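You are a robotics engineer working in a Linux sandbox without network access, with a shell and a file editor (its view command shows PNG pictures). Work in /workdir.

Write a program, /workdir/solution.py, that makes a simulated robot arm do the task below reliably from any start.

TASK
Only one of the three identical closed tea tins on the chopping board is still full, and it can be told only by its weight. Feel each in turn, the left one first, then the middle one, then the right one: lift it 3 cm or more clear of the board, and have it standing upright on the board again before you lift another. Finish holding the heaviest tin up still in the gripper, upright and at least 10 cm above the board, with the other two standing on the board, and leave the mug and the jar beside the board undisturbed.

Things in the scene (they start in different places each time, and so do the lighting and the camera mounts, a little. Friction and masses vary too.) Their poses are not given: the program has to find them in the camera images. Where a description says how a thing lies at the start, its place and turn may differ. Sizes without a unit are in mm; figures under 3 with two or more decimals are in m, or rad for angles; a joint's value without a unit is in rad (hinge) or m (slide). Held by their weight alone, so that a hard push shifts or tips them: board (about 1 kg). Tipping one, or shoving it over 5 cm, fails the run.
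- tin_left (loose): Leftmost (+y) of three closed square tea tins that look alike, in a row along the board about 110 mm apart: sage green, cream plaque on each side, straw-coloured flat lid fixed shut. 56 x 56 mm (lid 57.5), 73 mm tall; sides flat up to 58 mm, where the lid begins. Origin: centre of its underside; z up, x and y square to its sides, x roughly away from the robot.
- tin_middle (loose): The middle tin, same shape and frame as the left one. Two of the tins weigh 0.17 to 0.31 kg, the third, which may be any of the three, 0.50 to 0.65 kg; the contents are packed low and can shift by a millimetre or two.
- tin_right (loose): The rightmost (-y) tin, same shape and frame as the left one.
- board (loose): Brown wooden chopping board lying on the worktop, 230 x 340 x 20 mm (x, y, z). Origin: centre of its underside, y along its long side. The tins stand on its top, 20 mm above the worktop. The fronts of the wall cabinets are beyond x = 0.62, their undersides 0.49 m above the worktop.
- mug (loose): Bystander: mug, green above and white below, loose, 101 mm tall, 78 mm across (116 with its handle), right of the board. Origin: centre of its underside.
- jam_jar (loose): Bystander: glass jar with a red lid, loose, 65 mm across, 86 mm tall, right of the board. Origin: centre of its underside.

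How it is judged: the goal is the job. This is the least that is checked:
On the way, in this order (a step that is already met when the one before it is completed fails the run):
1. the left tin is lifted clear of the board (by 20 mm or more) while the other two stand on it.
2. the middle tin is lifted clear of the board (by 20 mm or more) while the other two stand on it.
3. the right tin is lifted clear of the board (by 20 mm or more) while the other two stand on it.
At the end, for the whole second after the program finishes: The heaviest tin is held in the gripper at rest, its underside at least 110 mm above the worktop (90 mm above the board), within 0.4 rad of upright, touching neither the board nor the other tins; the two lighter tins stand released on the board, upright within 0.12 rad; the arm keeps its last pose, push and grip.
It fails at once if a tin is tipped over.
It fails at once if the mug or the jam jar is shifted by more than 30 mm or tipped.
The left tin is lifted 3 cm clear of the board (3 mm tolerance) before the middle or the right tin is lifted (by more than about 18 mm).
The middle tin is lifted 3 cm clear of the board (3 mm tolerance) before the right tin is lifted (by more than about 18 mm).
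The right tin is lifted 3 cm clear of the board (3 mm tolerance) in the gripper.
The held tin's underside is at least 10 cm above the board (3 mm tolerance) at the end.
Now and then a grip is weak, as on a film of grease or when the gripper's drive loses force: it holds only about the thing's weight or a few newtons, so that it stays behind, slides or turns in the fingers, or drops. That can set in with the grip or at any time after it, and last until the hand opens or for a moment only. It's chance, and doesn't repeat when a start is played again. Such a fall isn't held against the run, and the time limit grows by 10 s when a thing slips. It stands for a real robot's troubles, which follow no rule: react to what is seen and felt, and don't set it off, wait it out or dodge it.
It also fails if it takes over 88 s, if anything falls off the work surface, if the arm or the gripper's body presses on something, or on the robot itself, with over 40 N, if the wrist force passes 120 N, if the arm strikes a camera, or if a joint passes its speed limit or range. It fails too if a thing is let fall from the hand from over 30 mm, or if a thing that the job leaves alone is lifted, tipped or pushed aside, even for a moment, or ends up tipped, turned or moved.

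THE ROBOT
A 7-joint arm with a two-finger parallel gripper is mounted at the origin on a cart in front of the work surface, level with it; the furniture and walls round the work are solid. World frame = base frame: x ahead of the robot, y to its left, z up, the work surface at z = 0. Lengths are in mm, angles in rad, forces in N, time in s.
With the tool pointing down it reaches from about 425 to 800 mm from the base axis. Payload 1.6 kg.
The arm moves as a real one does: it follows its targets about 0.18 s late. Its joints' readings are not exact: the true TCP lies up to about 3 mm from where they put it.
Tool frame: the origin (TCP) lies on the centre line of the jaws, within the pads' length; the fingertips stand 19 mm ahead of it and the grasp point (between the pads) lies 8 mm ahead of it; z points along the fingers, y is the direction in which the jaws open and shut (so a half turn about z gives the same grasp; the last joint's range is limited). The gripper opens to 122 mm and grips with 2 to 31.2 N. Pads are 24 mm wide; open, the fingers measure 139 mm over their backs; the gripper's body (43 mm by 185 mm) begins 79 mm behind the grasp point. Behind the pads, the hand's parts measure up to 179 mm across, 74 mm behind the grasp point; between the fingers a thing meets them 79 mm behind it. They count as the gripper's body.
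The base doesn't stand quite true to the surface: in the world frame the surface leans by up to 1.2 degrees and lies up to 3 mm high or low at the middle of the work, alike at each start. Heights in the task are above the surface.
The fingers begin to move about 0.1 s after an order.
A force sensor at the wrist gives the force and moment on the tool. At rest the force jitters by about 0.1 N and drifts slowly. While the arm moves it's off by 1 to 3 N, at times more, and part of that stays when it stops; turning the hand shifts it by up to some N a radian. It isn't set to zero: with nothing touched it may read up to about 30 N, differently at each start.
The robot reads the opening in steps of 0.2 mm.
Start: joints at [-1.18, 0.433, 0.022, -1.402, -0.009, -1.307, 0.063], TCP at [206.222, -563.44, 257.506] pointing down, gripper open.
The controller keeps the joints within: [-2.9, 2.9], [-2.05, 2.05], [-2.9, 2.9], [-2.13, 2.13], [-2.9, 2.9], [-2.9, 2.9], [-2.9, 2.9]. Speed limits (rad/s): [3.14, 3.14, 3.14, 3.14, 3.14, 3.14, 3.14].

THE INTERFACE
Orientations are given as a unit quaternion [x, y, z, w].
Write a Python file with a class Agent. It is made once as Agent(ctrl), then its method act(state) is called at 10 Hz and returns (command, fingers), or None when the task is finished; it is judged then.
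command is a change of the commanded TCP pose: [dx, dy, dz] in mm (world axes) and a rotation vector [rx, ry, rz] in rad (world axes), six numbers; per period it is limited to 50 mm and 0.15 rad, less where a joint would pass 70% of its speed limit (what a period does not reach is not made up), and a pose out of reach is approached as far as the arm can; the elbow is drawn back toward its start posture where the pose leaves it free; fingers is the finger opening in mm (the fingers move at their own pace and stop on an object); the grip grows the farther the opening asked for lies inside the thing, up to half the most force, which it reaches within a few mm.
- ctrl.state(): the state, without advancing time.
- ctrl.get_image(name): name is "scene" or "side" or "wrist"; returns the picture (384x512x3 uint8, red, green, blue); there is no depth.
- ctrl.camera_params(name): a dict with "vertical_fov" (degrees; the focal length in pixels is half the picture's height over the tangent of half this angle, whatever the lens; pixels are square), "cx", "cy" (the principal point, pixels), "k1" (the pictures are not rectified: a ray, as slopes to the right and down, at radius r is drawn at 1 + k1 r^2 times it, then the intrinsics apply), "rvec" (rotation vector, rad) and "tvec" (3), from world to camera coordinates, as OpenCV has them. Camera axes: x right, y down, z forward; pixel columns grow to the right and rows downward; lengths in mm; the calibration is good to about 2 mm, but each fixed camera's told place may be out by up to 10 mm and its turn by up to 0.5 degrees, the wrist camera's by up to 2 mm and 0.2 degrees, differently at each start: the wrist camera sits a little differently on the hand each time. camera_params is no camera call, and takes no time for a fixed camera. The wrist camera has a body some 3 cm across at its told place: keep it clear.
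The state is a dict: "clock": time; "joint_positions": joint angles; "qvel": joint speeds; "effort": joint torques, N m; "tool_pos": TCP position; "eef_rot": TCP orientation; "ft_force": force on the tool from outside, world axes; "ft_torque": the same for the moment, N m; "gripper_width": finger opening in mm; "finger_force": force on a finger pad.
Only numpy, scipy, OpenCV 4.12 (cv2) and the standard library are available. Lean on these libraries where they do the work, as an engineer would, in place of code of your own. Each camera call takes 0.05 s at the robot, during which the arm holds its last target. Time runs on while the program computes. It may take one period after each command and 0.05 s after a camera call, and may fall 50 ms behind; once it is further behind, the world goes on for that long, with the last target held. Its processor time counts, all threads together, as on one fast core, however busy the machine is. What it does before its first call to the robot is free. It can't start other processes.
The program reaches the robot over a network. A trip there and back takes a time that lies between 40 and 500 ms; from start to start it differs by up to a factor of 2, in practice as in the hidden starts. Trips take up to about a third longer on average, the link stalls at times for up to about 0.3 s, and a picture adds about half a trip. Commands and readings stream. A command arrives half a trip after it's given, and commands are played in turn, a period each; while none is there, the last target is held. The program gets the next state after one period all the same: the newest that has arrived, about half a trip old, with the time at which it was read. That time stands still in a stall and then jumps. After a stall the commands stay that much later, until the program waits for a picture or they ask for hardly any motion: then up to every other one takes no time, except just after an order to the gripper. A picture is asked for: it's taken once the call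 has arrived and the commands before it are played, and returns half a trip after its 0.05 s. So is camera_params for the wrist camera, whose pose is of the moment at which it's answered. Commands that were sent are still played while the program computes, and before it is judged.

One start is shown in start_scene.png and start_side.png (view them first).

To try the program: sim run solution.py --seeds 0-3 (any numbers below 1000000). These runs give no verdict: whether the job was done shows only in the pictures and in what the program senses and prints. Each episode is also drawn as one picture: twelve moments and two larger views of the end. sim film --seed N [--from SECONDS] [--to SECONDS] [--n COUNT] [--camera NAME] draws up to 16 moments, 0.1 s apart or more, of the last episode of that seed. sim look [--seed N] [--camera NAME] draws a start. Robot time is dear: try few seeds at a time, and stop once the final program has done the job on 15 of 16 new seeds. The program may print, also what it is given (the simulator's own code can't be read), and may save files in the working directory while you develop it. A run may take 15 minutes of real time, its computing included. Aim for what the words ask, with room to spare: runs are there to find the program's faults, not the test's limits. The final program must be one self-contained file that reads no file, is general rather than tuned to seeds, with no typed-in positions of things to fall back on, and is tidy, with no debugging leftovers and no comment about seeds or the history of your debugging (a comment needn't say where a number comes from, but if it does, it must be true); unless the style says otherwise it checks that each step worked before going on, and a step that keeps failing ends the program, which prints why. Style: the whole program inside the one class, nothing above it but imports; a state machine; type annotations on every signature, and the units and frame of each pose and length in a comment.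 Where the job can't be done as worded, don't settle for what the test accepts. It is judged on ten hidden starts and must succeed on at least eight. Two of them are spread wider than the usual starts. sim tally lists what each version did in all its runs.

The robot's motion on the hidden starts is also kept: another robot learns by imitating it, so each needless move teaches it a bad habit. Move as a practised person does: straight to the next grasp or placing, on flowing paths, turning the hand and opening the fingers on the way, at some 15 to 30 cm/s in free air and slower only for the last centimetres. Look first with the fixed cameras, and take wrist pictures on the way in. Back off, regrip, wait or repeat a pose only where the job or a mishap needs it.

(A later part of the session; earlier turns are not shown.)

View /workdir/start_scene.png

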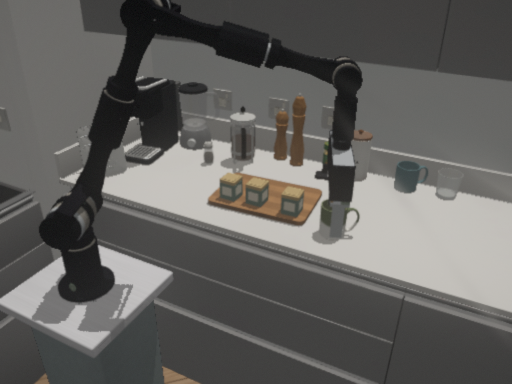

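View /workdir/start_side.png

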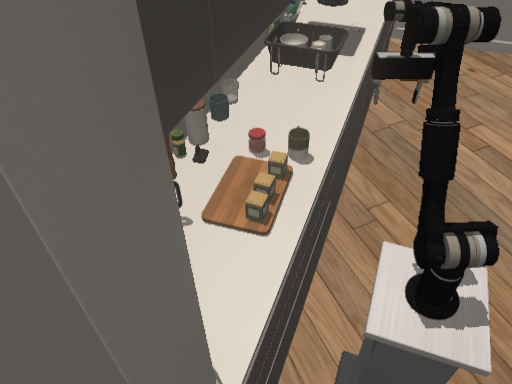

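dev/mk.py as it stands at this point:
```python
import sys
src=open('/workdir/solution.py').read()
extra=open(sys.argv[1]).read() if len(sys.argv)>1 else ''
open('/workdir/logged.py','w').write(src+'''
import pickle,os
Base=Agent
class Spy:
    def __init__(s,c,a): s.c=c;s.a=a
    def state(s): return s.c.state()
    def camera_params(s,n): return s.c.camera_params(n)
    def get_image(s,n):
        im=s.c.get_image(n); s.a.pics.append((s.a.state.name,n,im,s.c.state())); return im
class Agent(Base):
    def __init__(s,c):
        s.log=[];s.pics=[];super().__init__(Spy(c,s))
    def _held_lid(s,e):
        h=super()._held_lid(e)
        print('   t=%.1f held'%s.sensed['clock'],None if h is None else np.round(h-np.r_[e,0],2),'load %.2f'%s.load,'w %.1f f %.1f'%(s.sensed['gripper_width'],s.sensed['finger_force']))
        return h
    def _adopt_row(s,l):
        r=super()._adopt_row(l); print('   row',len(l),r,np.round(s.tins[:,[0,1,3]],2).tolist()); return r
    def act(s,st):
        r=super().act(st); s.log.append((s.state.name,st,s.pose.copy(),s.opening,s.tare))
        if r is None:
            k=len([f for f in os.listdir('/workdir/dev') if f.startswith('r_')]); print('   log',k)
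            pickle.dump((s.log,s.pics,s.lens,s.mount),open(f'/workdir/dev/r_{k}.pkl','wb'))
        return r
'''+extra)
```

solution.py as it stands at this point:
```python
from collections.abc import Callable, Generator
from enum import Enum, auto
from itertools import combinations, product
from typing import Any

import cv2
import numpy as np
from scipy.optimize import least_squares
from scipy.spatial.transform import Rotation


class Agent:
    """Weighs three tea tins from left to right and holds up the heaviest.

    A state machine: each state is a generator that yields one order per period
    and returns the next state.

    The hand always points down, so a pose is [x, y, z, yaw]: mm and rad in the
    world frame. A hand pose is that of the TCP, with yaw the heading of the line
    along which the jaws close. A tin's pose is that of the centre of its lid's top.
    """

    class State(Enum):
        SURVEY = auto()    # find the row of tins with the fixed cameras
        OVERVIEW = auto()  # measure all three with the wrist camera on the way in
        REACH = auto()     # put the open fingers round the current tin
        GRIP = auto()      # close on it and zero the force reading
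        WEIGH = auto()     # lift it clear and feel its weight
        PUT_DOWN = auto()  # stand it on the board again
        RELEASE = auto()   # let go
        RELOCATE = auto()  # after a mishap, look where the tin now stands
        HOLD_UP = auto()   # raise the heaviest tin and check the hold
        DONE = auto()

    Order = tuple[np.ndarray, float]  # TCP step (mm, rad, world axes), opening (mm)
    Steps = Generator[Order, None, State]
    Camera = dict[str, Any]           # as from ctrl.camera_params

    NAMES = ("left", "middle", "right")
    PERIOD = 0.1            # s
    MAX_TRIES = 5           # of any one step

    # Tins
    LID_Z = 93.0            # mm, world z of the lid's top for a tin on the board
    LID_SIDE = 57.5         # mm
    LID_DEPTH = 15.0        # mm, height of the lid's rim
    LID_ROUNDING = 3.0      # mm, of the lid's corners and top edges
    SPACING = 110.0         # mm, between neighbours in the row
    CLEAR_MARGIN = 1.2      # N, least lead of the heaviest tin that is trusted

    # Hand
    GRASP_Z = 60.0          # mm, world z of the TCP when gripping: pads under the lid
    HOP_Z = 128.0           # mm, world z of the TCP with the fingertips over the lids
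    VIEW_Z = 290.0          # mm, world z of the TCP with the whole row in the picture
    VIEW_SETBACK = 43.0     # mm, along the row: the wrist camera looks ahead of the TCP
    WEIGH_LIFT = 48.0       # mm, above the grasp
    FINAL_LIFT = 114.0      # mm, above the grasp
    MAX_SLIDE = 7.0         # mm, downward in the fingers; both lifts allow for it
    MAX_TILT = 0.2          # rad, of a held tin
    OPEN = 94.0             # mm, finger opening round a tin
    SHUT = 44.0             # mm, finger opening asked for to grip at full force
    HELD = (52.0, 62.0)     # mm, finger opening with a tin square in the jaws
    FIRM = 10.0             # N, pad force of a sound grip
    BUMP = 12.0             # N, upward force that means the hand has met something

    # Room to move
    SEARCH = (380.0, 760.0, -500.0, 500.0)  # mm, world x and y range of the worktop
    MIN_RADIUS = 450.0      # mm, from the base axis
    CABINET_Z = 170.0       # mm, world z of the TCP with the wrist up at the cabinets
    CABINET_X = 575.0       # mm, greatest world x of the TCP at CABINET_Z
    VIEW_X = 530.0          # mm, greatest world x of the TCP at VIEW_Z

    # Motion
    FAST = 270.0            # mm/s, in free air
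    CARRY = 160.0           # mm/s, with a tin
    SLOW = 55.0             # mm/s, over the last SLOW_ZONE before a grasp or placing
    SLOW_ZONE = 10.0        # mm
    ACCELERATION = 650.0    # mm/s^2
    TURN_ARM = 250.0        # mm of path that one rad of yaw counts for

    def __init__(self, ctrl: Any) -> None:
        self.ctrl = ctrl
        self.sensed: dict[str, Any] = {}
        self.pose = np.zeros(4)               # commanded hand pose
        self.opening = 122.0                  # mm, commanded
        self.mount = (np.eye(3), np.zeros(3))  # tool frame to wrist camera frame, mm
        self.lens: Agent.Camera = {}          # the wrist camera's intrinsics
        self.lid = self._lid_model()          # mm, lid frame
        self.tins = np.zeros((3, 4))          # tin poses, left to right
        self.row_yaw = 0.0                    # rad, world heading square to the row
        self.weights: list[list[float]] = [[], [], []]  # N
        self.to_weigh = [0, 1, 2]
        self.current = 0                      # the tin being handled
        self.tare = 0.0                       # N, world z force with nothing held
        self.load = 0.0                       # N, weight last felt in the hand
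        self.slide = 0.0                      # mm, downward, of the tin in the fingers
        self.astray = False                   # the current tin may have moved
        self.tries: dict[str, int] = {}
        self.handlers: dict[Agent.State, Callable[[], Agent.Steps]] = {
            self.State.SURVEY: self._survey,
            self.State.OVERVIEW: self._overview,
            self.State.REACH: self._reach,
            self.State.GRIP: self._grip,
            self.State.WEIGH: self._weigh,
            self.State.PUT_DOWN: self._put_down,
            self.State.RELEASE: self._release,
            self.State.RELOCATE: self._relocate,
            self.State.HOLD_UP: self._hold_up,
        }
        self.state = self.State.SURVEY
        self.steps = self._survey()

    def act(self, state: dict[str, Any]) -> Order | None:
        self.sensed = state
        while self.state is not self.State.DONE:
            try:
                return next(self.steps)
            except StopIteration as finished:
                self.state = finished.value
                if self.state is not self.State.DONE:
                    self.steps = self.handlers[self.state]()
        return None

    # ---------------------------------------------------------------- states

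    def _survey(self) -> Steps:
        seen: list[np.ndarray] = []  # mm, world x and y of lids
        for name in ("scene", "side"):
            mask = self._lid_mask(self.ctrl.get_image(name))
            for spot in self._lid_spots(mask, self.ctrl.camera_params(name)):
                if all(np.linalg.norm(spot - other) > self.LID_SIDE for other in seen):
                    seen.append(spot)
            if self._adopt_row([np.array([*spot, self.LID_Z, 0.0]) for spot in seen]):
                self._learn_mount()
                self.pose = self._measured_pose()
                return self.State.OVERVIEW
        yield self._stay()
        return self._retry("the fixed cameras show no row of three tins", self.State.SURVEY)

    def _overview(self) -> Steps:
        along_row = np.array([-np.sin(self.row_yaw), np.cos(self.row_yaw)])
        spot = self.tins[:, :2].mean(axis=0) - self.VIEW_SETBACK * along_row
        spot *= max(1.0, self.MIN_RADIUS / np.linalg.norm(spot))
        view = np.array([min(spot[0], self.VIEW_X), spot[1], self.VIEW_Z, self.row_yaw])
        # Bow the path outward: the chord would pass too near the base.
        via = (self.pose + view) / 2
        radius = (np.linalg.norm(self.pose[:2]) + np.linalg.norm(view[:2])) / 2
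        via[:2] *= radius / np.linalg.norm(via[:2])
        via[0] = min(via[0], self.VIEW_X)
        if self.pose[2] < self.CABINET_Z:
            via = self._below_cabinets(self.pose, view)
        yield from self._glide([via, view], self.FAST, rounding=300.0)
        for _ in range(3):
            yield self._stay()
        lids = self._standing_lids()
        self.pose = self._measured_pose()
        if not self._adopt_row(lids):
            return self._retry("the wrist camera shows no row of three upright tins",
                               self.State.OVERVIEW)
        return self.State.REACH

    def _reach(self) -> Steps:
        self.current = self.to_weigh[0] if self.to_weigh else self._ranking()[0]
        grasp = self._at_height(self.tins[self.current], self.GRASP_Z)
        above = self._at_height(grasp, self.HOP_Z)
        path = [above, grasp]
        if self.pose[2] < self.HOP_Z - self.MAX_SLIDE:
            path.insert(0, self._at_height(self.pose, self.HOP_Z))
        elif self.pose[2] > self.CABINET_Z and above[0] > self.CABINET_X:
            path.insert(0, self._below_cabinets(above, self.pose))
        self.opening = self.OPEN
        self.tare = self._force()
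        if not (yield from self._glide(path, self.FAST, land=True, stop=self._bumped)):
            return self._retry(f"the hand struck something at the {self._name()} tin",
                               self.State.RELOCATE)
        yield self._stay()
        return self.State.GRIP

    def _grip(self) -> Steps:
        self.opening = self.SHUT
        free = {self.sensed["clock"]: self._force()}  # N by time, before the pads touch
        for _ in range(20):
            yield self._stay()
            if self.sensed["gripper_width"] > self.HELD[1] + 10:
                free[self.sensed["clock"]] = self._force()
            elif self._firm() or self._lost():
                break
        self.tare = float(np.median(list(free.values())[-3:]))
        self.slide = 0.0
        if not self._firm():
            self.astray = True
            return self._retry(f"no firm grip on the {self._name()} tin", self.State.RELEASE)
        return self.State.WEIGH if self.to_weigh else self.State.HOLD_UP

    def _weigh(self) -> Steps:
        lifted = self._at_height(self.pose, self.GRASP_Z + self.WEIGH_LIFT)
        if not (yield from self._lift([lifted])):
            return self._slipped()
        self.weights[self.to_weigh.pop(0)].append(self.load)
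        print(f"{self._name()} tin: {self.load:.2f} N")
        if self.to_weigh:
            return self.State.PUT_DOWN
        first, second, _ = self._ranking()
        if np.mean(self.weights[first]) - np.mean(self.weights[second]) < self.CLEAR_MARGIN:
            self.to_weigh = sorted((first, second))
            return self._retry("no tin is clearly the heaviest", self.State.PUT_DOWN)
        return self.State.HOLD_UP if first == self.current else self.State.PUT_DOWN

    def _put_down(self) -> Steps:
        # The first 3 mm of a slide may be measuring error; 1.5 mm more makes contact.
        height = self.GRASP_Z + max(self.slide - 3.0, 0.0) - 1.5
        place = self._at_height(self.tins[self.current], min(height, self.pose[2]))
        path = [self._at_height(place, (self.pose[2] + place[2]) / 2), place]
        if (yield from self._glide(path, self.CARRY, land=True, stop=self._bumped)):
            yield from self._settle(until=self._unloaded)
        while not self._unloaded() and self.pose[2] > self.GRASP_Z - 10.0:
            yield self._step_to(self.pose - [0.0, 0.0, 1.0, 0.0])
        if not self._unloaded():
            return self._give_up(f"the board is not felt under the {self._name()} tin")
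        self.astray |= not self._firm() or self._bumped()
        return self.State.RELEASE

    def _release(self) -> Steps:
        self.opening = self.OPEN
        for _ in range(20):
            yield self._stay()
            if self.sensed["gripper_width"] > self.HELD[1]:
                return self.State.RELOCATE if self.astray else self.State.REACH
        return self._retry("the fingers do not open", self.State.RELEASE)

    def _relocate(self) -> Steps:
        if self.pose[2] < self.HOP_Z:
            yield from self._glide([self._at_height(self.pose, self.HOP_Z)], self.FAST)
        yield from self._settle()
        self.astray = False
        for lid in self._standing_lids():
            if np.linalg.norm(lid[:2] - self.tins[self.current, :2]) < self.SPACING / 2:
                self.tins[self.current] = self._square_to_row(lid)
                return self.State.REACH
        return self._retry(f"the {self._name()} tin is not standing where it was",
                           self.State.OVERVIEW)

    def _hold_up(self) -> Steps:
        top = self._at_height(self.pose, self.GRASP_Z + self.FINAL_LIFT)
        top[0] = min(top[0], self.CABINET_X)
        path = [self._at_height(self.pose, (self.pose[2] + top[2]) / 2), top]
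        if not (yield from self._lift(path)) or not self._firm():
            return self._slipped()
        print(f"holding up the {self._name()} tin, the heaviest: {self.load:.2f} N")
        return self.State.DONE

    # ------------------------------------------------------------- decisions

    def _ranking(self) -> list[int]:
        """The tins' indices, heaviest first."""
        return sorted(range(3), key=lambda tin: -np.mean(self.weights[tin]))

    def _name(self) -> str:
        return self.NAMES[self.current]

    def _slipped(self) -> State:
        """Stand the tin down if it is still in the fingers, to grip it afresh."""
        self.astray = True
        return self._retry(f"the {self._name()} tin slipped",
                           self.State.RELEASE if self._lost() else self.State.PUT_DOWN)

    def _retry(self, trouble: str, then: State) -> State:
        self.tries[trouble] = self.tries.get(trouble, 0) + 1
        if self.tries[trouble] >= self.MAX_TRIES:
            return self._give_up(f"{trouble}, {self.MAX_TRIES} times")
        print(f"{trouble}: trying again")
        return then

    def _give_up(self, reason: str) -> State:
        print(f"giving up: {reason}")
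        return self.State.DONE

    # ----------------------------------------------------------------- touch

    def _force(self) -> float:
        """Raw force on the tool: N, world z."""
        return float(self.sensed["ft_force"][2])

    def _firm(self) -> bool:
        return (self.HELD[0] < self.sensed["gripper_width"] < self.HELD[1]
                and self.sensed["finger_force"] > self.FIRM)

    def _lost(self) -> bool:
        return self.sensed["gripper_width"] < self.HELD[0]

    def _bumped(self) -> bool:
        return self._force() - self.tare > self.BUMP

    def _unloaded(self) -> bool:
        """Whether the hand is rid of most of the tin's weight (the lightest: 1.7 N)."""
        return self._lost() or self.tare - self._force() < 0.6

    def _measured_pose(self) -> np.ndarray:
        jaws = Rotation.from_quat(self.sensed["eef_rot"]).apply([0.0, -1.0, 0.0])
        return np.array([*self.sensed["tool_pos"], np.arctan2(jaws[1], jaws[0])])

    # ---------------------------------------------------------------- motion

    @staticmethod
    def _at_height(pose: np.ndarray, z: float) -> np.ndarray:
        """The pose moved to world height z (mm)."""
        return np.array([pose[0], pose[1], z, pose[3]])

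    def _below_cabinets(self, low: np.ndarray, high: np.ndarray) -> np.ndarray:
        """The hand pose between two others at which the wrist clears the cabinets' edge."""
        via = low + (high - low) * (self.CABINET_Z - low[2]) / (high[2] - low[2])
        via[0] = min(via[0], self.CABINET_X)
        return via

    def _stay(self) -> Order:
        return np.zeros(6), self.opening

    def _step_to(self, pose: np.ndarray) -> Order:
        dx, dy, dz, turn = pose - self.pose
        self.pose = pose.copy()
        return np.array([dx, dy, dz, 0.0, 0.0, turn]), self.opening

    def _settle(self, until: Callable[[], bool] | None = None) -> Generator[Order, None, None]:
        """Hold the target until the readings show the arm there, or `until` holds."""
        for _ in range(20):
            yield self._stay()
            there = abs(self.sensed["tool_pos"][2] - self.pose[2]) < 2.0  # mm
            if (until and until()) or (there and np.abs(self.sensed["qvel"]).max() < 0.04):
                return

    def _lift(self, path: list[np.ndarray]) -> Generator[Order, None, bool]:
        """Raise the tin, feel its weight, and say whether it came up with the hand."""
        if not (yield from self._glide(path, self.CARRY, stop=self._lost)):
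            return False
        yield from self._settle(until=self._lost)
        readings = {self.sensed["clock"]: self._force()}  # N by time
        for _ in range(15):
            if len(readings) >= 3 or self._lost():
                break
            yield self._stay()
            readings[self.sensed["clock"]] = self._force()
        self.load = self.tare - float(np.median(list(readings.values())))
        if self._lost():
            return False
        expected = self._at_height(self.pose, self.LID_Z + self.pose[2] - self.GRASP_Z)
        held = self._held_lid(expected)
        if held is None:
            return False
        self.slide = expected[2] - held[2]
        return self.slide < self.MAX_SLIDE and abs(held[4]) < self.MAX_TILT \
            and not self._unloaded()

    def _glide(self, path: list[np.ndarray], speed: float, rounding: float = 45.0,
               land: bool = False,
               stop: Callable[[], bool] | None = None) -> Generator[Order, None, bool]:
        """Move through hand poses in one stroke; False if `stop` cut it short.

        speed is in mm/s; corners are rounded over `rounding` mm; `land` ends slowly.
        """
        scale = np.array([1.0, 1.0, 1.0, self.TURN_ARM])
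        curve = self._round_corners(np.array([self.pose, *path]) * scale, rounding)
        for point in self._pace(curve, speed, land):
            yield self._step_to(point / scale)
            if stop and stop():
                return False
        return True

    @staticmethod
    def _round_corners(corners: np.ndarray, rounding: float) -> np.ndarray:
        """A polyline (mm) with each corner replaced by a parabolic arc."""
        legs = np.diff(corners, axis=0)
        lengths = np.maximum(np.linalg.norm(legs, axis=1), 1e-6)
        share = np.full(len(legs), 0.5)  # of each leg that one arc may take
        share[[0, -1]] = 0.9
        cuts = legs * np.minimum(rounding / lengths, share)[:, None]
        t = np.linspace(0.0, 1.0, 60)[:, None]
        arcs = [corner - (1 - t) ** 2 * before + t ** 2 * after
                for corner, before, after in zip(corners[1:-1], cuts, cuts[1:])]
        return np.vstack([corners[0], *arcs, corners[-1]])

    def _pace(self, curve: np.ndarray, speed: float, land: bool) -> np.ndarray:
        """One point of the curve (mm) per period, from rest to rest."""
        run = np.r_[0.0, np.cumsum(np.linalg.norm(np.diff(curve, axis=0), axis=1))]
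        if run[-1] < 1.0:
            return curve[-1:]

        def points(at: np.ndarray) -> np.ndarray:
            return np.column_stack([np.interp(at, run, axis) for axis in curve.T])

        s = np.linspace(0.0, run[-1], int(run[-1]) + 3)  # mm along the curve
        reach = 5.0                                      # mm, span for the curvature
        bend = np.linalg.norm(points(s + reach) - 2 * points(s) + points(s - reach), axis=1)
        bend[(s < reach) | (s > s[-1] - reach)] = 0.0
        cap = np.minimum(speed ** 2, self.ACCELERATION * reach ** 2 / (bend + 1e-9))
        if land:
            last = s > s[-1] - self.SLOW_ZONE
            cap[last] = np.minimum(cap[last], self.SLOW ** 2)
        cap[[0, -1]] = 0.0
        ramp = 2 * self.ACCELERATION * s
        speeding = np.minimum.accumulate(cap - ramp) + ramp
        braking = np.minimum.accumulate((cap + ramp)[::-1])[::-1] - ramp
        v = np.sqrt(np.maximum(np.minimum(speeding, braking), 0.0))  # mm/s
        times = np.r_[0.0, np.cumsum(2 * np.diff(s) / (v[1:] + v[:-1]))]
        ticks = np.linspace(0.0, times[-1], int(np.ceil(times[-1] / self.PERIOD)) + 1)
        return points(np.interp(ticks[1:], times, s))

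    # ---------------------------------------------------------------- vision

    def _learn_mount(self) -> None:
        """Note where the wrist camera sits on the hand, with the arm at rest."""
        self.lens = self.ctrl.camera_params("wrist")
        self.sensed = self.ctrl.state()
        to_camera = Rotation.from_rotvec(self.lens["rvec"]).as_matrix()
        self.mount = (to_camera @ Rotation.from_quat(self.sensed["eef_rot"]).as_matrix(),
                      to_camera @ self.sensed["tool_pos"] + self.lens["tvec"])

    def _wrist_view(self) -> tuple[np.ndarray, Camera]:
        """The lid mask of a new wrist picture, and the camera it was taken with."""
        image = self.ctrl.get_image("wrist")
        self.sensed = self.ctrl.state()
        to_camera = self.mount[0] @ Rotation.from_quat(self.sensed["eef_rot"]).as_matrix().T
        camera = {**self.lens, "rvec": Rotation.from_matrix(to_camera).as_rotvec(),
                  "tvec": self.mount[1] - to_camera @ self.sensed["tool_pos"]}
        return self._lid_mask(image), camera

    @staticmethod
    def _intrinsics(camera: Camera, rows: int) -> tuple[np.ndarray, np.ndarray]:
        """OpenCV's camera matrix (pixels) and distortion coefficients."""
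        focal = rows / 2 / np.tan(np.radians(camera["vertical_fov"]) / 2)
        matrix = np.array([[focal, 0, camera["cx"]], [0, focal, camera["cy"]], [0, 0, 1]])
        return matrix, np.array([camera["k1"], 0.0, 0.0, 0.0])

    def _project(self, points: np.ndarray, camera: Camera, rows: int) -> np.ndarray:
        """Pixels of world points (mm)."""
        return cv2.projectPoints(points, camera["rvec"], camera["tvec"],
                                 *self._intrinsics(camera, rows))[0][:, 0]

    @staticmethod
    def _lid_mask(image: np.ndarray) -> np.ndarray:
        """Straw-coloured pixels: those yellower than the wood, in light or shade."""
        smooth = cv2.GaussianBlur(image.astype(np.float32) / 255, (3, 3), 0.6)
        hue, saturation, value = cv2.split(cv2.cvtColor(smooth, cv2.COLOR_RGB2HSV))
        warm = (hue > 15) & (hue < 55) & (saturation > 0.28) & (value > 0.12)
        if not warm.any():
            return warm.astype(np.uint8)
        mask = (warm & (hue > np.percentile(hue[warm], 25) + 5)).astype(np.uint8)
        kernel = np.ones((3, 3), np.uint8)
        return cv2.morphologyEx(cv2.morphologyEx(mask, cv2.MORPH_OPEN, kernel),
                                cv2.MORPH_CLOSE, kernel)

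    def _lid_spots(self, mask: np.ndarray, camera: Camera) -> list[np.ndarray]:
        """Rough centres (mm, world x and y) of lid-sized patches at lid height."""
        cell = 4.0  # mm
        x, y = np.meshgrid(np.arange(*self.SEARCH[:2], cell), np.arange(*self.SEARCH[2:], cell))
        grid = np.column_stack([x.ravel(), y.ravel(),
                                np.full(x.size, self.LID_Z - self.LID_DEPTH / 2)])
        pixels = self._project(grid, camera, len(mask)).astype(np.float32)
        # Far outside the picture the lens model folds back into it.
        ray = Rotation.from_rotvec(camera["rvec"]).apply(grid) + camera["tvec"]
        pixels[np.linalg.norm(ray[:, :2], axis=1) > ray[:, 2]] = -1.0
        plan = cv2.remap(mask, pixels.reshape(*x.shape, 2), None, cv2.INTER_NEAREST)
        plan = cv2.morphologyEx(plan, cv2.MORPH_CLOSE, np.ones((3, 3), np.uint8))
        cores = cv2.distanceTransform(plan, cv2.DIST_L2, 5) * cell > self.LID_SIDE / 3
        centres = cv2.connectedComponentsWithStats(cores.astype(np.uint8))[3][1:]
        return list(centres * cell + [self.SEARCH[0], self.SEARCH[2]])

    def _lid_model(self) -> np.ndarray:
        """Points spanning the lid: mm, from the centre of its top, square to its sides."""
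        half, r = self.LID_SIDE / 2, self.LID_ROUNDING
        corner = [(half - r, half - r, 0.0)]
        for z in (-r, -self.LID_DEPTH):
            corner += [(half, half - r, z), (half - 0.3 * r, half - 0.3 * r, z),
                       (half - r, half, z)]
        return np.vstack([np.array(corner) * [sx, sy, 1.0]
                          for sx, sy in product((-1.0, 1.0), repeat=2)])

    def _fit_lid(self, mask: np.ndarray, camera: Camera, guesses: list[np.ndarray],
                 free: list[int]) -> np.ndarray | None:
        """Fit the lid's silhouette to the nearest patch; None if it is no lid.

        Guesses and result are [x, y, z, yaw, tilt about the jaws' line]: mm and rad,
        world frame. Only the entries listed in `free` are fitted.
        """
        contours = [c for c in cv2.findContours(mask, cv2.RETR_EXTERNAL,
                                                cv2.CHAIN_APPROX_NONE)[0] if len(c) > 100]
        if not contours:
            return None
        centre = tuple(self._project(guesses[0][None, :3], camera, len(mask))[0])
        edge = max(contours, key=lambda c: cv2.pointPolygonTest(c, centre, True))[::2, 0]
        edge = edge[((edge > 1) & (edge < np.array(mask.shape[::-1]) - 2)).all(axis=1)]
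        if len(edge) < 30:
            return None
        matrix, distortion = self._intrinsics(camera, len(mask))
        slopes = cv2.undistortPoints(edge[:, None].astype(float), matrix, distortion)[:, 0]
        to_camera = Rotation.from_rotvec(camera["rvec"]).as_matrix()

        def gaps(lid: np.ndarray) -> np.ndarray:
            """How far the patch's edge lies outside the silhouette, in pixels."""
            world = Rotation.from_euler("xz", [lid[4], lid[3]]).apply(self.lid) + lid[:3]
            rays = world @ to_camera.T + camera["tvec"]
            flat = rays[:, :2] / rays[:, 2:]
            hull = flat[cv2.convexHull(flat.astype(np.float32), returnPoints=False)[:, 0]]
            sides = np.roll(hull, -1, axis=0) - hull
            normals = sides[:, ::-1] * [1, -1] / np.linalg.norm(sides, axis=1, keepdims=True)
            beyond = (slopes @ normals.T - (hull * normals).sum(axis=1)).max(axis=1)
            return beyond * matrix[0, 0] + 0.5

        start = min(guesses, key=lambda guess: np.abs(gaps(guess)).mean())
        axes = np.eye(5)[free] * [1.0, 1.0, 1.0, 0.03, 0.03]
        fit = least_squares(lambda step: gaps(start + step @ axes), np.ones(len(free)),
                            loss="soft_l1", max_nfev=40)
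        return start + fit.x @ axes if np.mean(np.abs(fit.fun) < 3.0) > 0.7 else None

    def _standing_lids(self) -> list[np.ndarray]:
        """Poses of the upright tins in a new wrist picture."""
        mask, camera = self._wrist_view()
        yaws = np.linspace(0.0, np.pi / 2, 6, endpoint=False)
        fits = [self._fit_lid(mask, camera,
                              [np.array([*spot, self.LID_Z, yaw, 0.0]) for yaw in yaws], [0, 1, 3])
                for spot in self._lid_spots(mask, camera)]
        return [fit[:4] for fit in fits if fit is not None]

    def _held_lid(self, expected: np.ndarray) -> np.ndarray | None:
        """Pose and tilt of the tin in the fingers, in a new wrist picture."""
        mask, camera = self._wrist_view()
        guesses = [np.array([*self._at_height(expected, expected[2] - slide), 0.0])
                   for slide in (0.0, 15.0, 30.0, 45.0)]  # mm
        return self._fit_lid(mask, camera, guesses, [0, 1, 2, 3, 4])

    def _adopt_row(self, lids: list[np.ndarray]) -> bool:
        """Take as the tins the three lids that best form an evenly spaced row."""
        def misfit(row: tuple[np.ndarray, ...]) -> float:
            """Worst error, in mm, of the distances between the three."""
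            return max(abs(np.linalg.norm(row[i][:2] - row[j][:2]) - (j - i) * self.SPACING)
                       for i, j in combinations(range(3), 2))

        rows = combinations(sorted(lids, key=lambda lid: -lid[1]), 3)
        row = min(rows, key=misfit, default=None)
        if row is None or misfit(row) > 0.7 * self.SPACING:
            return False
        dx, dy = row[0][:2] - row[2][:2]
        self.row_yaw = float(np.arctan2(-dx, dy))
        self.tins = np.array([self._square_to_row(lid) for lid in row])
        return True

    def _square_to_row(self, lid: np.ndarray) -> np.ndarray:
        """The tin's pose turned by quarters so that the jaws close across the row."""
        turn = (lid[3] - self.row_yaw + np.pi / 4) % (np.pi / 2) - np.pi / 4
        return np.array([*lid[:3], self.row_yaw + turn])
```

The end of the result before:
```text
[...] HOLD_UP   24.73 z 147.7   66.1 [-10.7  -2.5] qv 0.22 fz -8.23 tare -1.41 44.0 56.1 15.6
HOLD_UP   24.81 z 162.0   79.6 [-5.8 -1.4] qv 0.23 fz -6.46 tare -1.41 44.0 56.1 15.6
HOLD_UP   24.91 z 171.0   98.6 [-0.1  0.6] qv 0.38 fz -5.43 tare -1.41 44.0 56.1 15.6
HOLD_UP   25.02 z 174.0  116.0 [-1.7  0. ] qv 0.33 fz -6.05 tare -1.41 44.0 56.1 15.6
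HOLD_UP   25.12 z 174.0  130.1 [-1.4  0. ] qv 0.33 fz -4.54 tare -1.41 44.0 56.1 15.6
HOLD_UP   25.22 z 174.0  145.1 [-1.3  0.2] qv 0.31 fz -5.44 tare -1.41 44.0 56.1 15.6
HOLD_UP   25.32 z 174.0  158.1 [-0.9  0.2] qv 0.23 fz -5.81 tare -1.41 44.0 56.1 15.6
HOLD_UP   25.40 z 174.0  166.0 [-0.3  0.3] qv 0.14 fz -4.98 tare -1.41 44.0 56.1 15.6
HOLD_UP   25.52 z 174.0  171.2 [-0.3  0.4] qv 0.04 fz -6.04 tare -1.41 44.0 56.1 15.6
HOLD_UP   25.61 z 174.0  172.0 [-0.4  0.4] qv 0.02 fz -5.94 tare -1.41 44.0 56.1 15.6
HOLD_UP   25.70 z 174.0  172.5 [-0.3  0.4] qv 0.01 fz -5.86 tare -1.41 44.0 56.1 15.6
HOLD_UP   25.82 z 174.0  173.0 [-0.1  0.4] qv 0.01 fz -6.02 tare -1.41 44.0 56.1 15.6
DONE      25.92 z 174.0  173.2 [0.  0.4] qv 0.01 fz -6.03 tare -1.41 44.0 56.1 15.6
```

```bash
cd /workdir; cat > dev/ed.py <<'E'
s=open('solution.py').read()
def rep(a,b):
    global s
    assert s.count(a)==1,a
    s=s.replace(a,b)
rep("GRASP_Z = 60.0 ","GRASP_Z = 57.0 ")
rep("""    VIEW_Z = 290.0 ""","""    BRINK_Z = 110.0         # mm, world z of the TCP with the fingertips at the lids' tops
    VIEW_Z = 290.0 """)
rep("WEIGH_LIFT = 48.0 ","WEIGH_LIFT = 45.0 ")
rep("""    # Room to move""","""    STILL = 0.05            # rad/s, joint speed below which the force reading is quiet

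    # Room to move""")
rep("met something\n\n","met something\n")
rep("""    SLOW = 55.0             # mm/s, over the last SLOW_ZONE before a grasp or placing
""","""    SLOW = 55.0             # mm/s, within SLOW_ZONE of a grasp, lift-off or placing
""")
rep("""        self.row_yaw = 0.0  ""","""        self.view_z = self.VIEW_Z             # mm, world z of the TCP for the overview
        self.row_yaw = 0.0  """)
rep("spot[1], self.VIEW_Z,","spot[1], self.view_z,")
rep("""        # Bow the path outward: the chord would pass too near the base.
        via = (self.pose + view) / 2
        radius = (np.linalg.norm(self.pose[:2]) + np.linalg.norm(view[:2])) / 2
        via[:2] *= radius / np.linalg.norm(via[:2])
        via[0] = min(via[0], self.VIEW_X)
        if self.pose[2] < self.CABINET_Z:
            via = self._below_cabinets(self.pose, view)
        yield from self._glide([via, view], self.FAST, rounding=300.0)
""","""        if self.pose[2] < self.CABINET_Z:
            clear = self._at_height(self.pose, max(self.pose[2], self.HOP_Z))
            yield from self._glide([clear, self._below_cabinets(clear, view), view], self.FAST)
        else:
            # Bow the path outward: the chord would pass too near the base.
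            via = (self.pose + view) / 2
            radius = (np.linalg.norm(self.pose[:2]) + np.linalg.norm(view[:2])) / 2
            via[:2] *= radius / np.linalg.norm(via[:2])
            via[0] = min(via[0], self.VIEW_X)
            yield from self._glide([via, view], self.FAST, rounding=300.0)
""")
rep("""        if not self._adopt_row(lids):
""","""        if not self._adopt_row(lids):
            self.view_z += 30.0  # mm, to take in more
""")
rep("""        path = [above, grasp]
        if self.pose[2] < self.HOP_Z - self.MAX_SLIDE:
            path.insert(0, self._at_height(self.pose, self.HOP_Z))
        elif self.pose[2] > self.CABINET_Z and above[0] > self.CABINET_X:
            path.insert(0, self._below_cabinets(above, self.pose))
""","""        shift = grasp - self.pose
        if np.linalg.norm(shift[:2]) < 10.0 and abs(shift[3]) < 0.2:  # mm, rad: there already
            path = [self._at_height(grasp, (self.pose[2] + grasp[2]) / 2), grasp]
        elif self.pose[2] < self.HOP_Z:
            path = [self._at_height(self.pose, self.HOP_Z), above, grasp]
        elif self.pose[2] > self.CABINET_Z and above[0] > self.CABINET_X:
            path = [self._below_cabinets(above, self.pose), above, grasp]
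        else:
            path = [above, grasp]
""")
rep("""        if not (yield from self._glide(path, self.FAST, land=True, stop=self._bumped)):
            return self._retry(f"the hand struck something at the {self._name()} tin",
                               self.State.RELOCATE)
        yield self._stay()
        return self.State.GRIP
""","""        if (yield from self._glide(path, self.FAST, slow_at=-1, stop=self._bumped)):
            yield self._stay()
            return self.State.GRIP
        yield from self._glide([self._at_height(self.pose, self.HOP_Z)], self.FAST)
        return self._retry(f"the hand struck something at the {self._name()} tin",
                           self.State.RELOCATE)
""")
rep("""        free = {self.sensed["clock"]: self._force()}  # N by time, before the pads touch
        for _ in range(20):
            yield self._stay()
            if self.sensed["gripper_width"] > self.HELD[1] + 10:
                free[self.sensed["clock"]] = self._force()
            elif self._firm() or self._lost():
                break
        self.tare = float(np.median(list(free.values())[-3:]))
        self.slide = 0.0
        if not self._firm():
            self.astray = True
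""","""        free = [self._force()]  # N, the latest quiet readings before the pads touch
        for _ in range(20):
            yield self._stay()
            if self.sensed["gripper_width"] > self.HELD[1] + 6.0:
                free = (free[-2:] if self._still() else []) + [self._force()]
            elif self._firm() or self._lost():
                break
        self.tare = float(np.median(free))
        self.slide = 0.0
        if not self._firm():
            self.astray = True
""")
rep("""        place = self._at_height(self.tins[self.current], min(height, self.pose[2]))
        path = [self._at_height(place, (self.pose[2] + place[2]) / 2), place]
        if (yield from self._glide(path, self.CARRY, land=True, stop=self._bumped)):
            yield from self._settle(until=self._unloaded)
        while not self._unloaded() and self.pose[2] > self.GRASP_Z - 10.0:
            yield self._step_to(self.pose - [0.0, 0.0, 1.0, 0.0])
        if not self._unloaded():
            return self._give_up(f"the board is not felt under the {self._name()} tin")
        self.astray |= not self._firm() or self._bumped()
""","""        # From high up a tin can drop right out, and the shut fingers would ram its lid:
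        # make sure at the brink that it is still held.
        stages = [self.BRINK_Z, height] if height < self.BRINK_Z < self.pose[2] else [height]
        for z in stages:
            place = self._at_height(self.tins[self.current], min(z, self.pose[2]))
            path = [self._at_height(place, (self.pose[2] + place[2]) / 2), place]
            yield from self._glide(path, self.CARRY, slow_at=-1, stop=self._parted)
            yield from self._settle(until=self._parted)
            if self._parted():
                break
        while not self._unloaded() and self.pose[2] > self.GRASP_Z - 10.0:
            yield self._step_to(self.pose - [0.0, 0.0, 0.7, 0.0])
        if not self._unloaded():
            return self._give_up(f"the board is not felt under the {self._name()} tin")
        self.astray |= self._lost() or self.sensed["tool_pos"][2] > self.GRASP_Z + self.MAX_SLIDE
""")
rep("""        if self.pose[2] < self.HOP_Z:
            yield from self._glide([self._at_height(self.pose, self.HOP_Z)], self.FAST)
        yield from self._settle()
""","""        yield from self._settle()
""")
rep("""    def _unloaded(self)""","""    def _parted(self) -> bool:
        \"\"\"Whether the tin being lowered has met the board (over 4 N) or dropped.\"\"\"
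        return self._lost() or self._force() - self.tare > 4.0

    def _still(self) -> bool:
        return np.abs(self.sensed["qvel"]).max() < self.STILL

    def _unloaded(self)""")
rep("""< 2.0  # mm
            if (until and until()) or (there and np.abs(self.sensed["qvel"]).max() < 0.04):""","""< 5.0  # mm
            if (until and until()) or (there and self._still()):""")
rep("self._glide(path, self.CARRY, stop=self._lost)","self._glide(path, self.CARRY, slow_at=0, stop=self._lost)")
rep("               land: bool = False,\n","               slow_at: int | None = None,\n")
rep("""        speed is in mm/s; corners are rounded over `rounding` mm; `land` ends slowly.
""","""        speed is in mm/s; corners are rounded over `rounding` mm; slow_at is 0 for
        a slow start and -1 for a slow end.
""")
rep("self._pace(curve, speed, land)","self._pace(curve, speed, slow_at)")
rep("speed: float, land: bool)","speed: float, slow_at: int | None)")
rep("""        if land:
            last = s > s[-1] - self.SLOW_ZONE
            cap[last] = np.minimum(cap[last], self.SLOW ** 2)
""","""        if slow_at is not None:
            near = np.abs(s - s[slow_at]) < self.SLOW_ZONE
            cap[near] = np.minimum(cap[near], self.SLOW ** 2)
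""")
rep("""        axes = np.eye(5)[free] * [1.0, 1.0, 1.0, 0.03, 0.03]
""","""        axes = np.eye(5)[free] * [1.0, 1.0, 1.0, 0.03, 0.03]  # mm and rad per unit step
""")
rep("""        return self.slide < self.MAX_SLIDE and abs(held[4]) < self.MAX_TILT \\
            and not self._unloaded()""","""        return (self.slide < self.MAX_SLIDE and abs(held[4]) < self.MAX_TILT
                and not self._unloaded())""")
open('solution.py','w').write(s)
E
python3 dev/ed.py
cat > dev/inj.py <<'E'
Logged=Agent
class Agent(Logged):
    # fault injection: slacken the fingers once in each of three situations
    def __init__(s,c): super().__init__(c); s.done=set(); s.n=0; s.left=0; s.prev=None
    def act(s,st):
        r=super().act(st)
        if r is None: return r
        nm=s.state.name; s.n=s.n+1 if nm==s.prev else 0; s.prev=nm
        for key,cond,dur in [('stay',nm=='WEIGH' and s.current==0 and s.n==0,99),('lower',nm=='PUT_DOWN' and s.current==1 and s.n==1,99),('final',nm=='HOLD_UP' and s.n==1,99)]:
            if cond and key not in s.done: s.done.add(key); s.left=dur; print('   INJECT',key,round(st['clock'],1))
        if r[1]>80: s.left=0
        if s.left>0:
            s.left-=1; return r[0],(44. if s.pose[2]>125 or (nm=='WEIGH' and s.n>9) else 59.)
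        return r
E
python3 dev/mk.py dev/inj.py; cp logged.py injected.py; python3 dev/mk.py; sim run injected.py --seeds 6-7
```

```text
seed 6: ran (9.52 s)
  peaks (forces smoothed over 0.04 s; joint_speed as a share of its limit): {'wrist_N': 5.37, 'joint_speed': 0.26}
  printed:
       row 3 True [[555.06, 90.96, -0.0], [561.87, -27.96, -0.0], [550.51, -124.14, -0.0]]
       row 2 False [[555.06, 90.96, -0.0], [561.87, -27.96, -0.0], [550.51, -124.14, -0.0]]
    the wrist camera shows no row of three upright tins: trying again
       row 2 False [[555.06, 90.96, -0.0], [561.87, -27.96, -0.0], [550.51, -124.14, -0.0]]
    the wrist camera shows no row of three upright tins: trying again
       row 2 False [[555.06, 90.96, -0.0], [561.87, -27.96, -0.0], [550.51, -124.14, -0.0]]
    the wrist camera shows no row of three upright tins: trying again
       row 2 False [[555.06, 90.96, -0.0], [561.87, -27.96, -0.0], [550.51, -124.14, -0.0]]
    the wrist camera shows no row of three upright tins: trying again
       row 2 False [[555.06, 90.96, -0.0], [561.87, -27.96, -0.0], [550.51, -124.14, -0.0]]
    giving up: the wrist camera shows no row of three upright tins, 5 times
       log 4
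seed 7: ran (36.99 s)
  peaks (forces smoothed over 0.04 s; joint_speed as a share of its limit): {'wrist_N': 6.38, 'joint_speed': 0.21}
  printed:
       row 3 True [[529.6, 131.32, 0.0], [549.13, 16.09, 0.0], [546.38, -93.81, 0.0]]
       row 3 True [[538.12, 139.24, 0.2], [558.6, 20.78, -0.01], [554.53, -90.86, 0.1]]
       INJECT stay 6.3
       t=8.0 held [-2.200e-01 -1.000e+00 -4.329e+01  1.000e-02 -2.000e-02] load 0.10 w 55.8 f 15.6
    the left tin slipped: trying again
       t=12.5 held [-0.23 -0.14  1.96  0.   -0.03] load 2.88 w 56.1 f 15.6
    left tin: 2.88 N
       t=18.1 held [-0.26 -1.54  1.1   0.01 -0.02] load 5.30 w 56.1 f 15.6
    middle tin: 5.30 N
       INJECT lower 18.2
       t=23.5 held [-0.24 -1.4   0.3   0.   -0.02] load 1.56 w 56.1 f 15.6
    right tin: 1.56 N
       INJECT final 27.5
       t=29.6 held None load 5.27 w 55.6 f 15.6
    the middle tin slipped: trying again
       t=35.6 held [-0.49  0.38  2.63  0.01 -0.02] load 5.32 w 56.1 f 15.5
    holding up the middle tin, the heaviest: 5.32 N
       log 5
seed 6 drawn, picture: /workdir/pics/film_16_6.png
seed 7 drawn, picture: /workdir/pics/film_16_7.png
2 run
```

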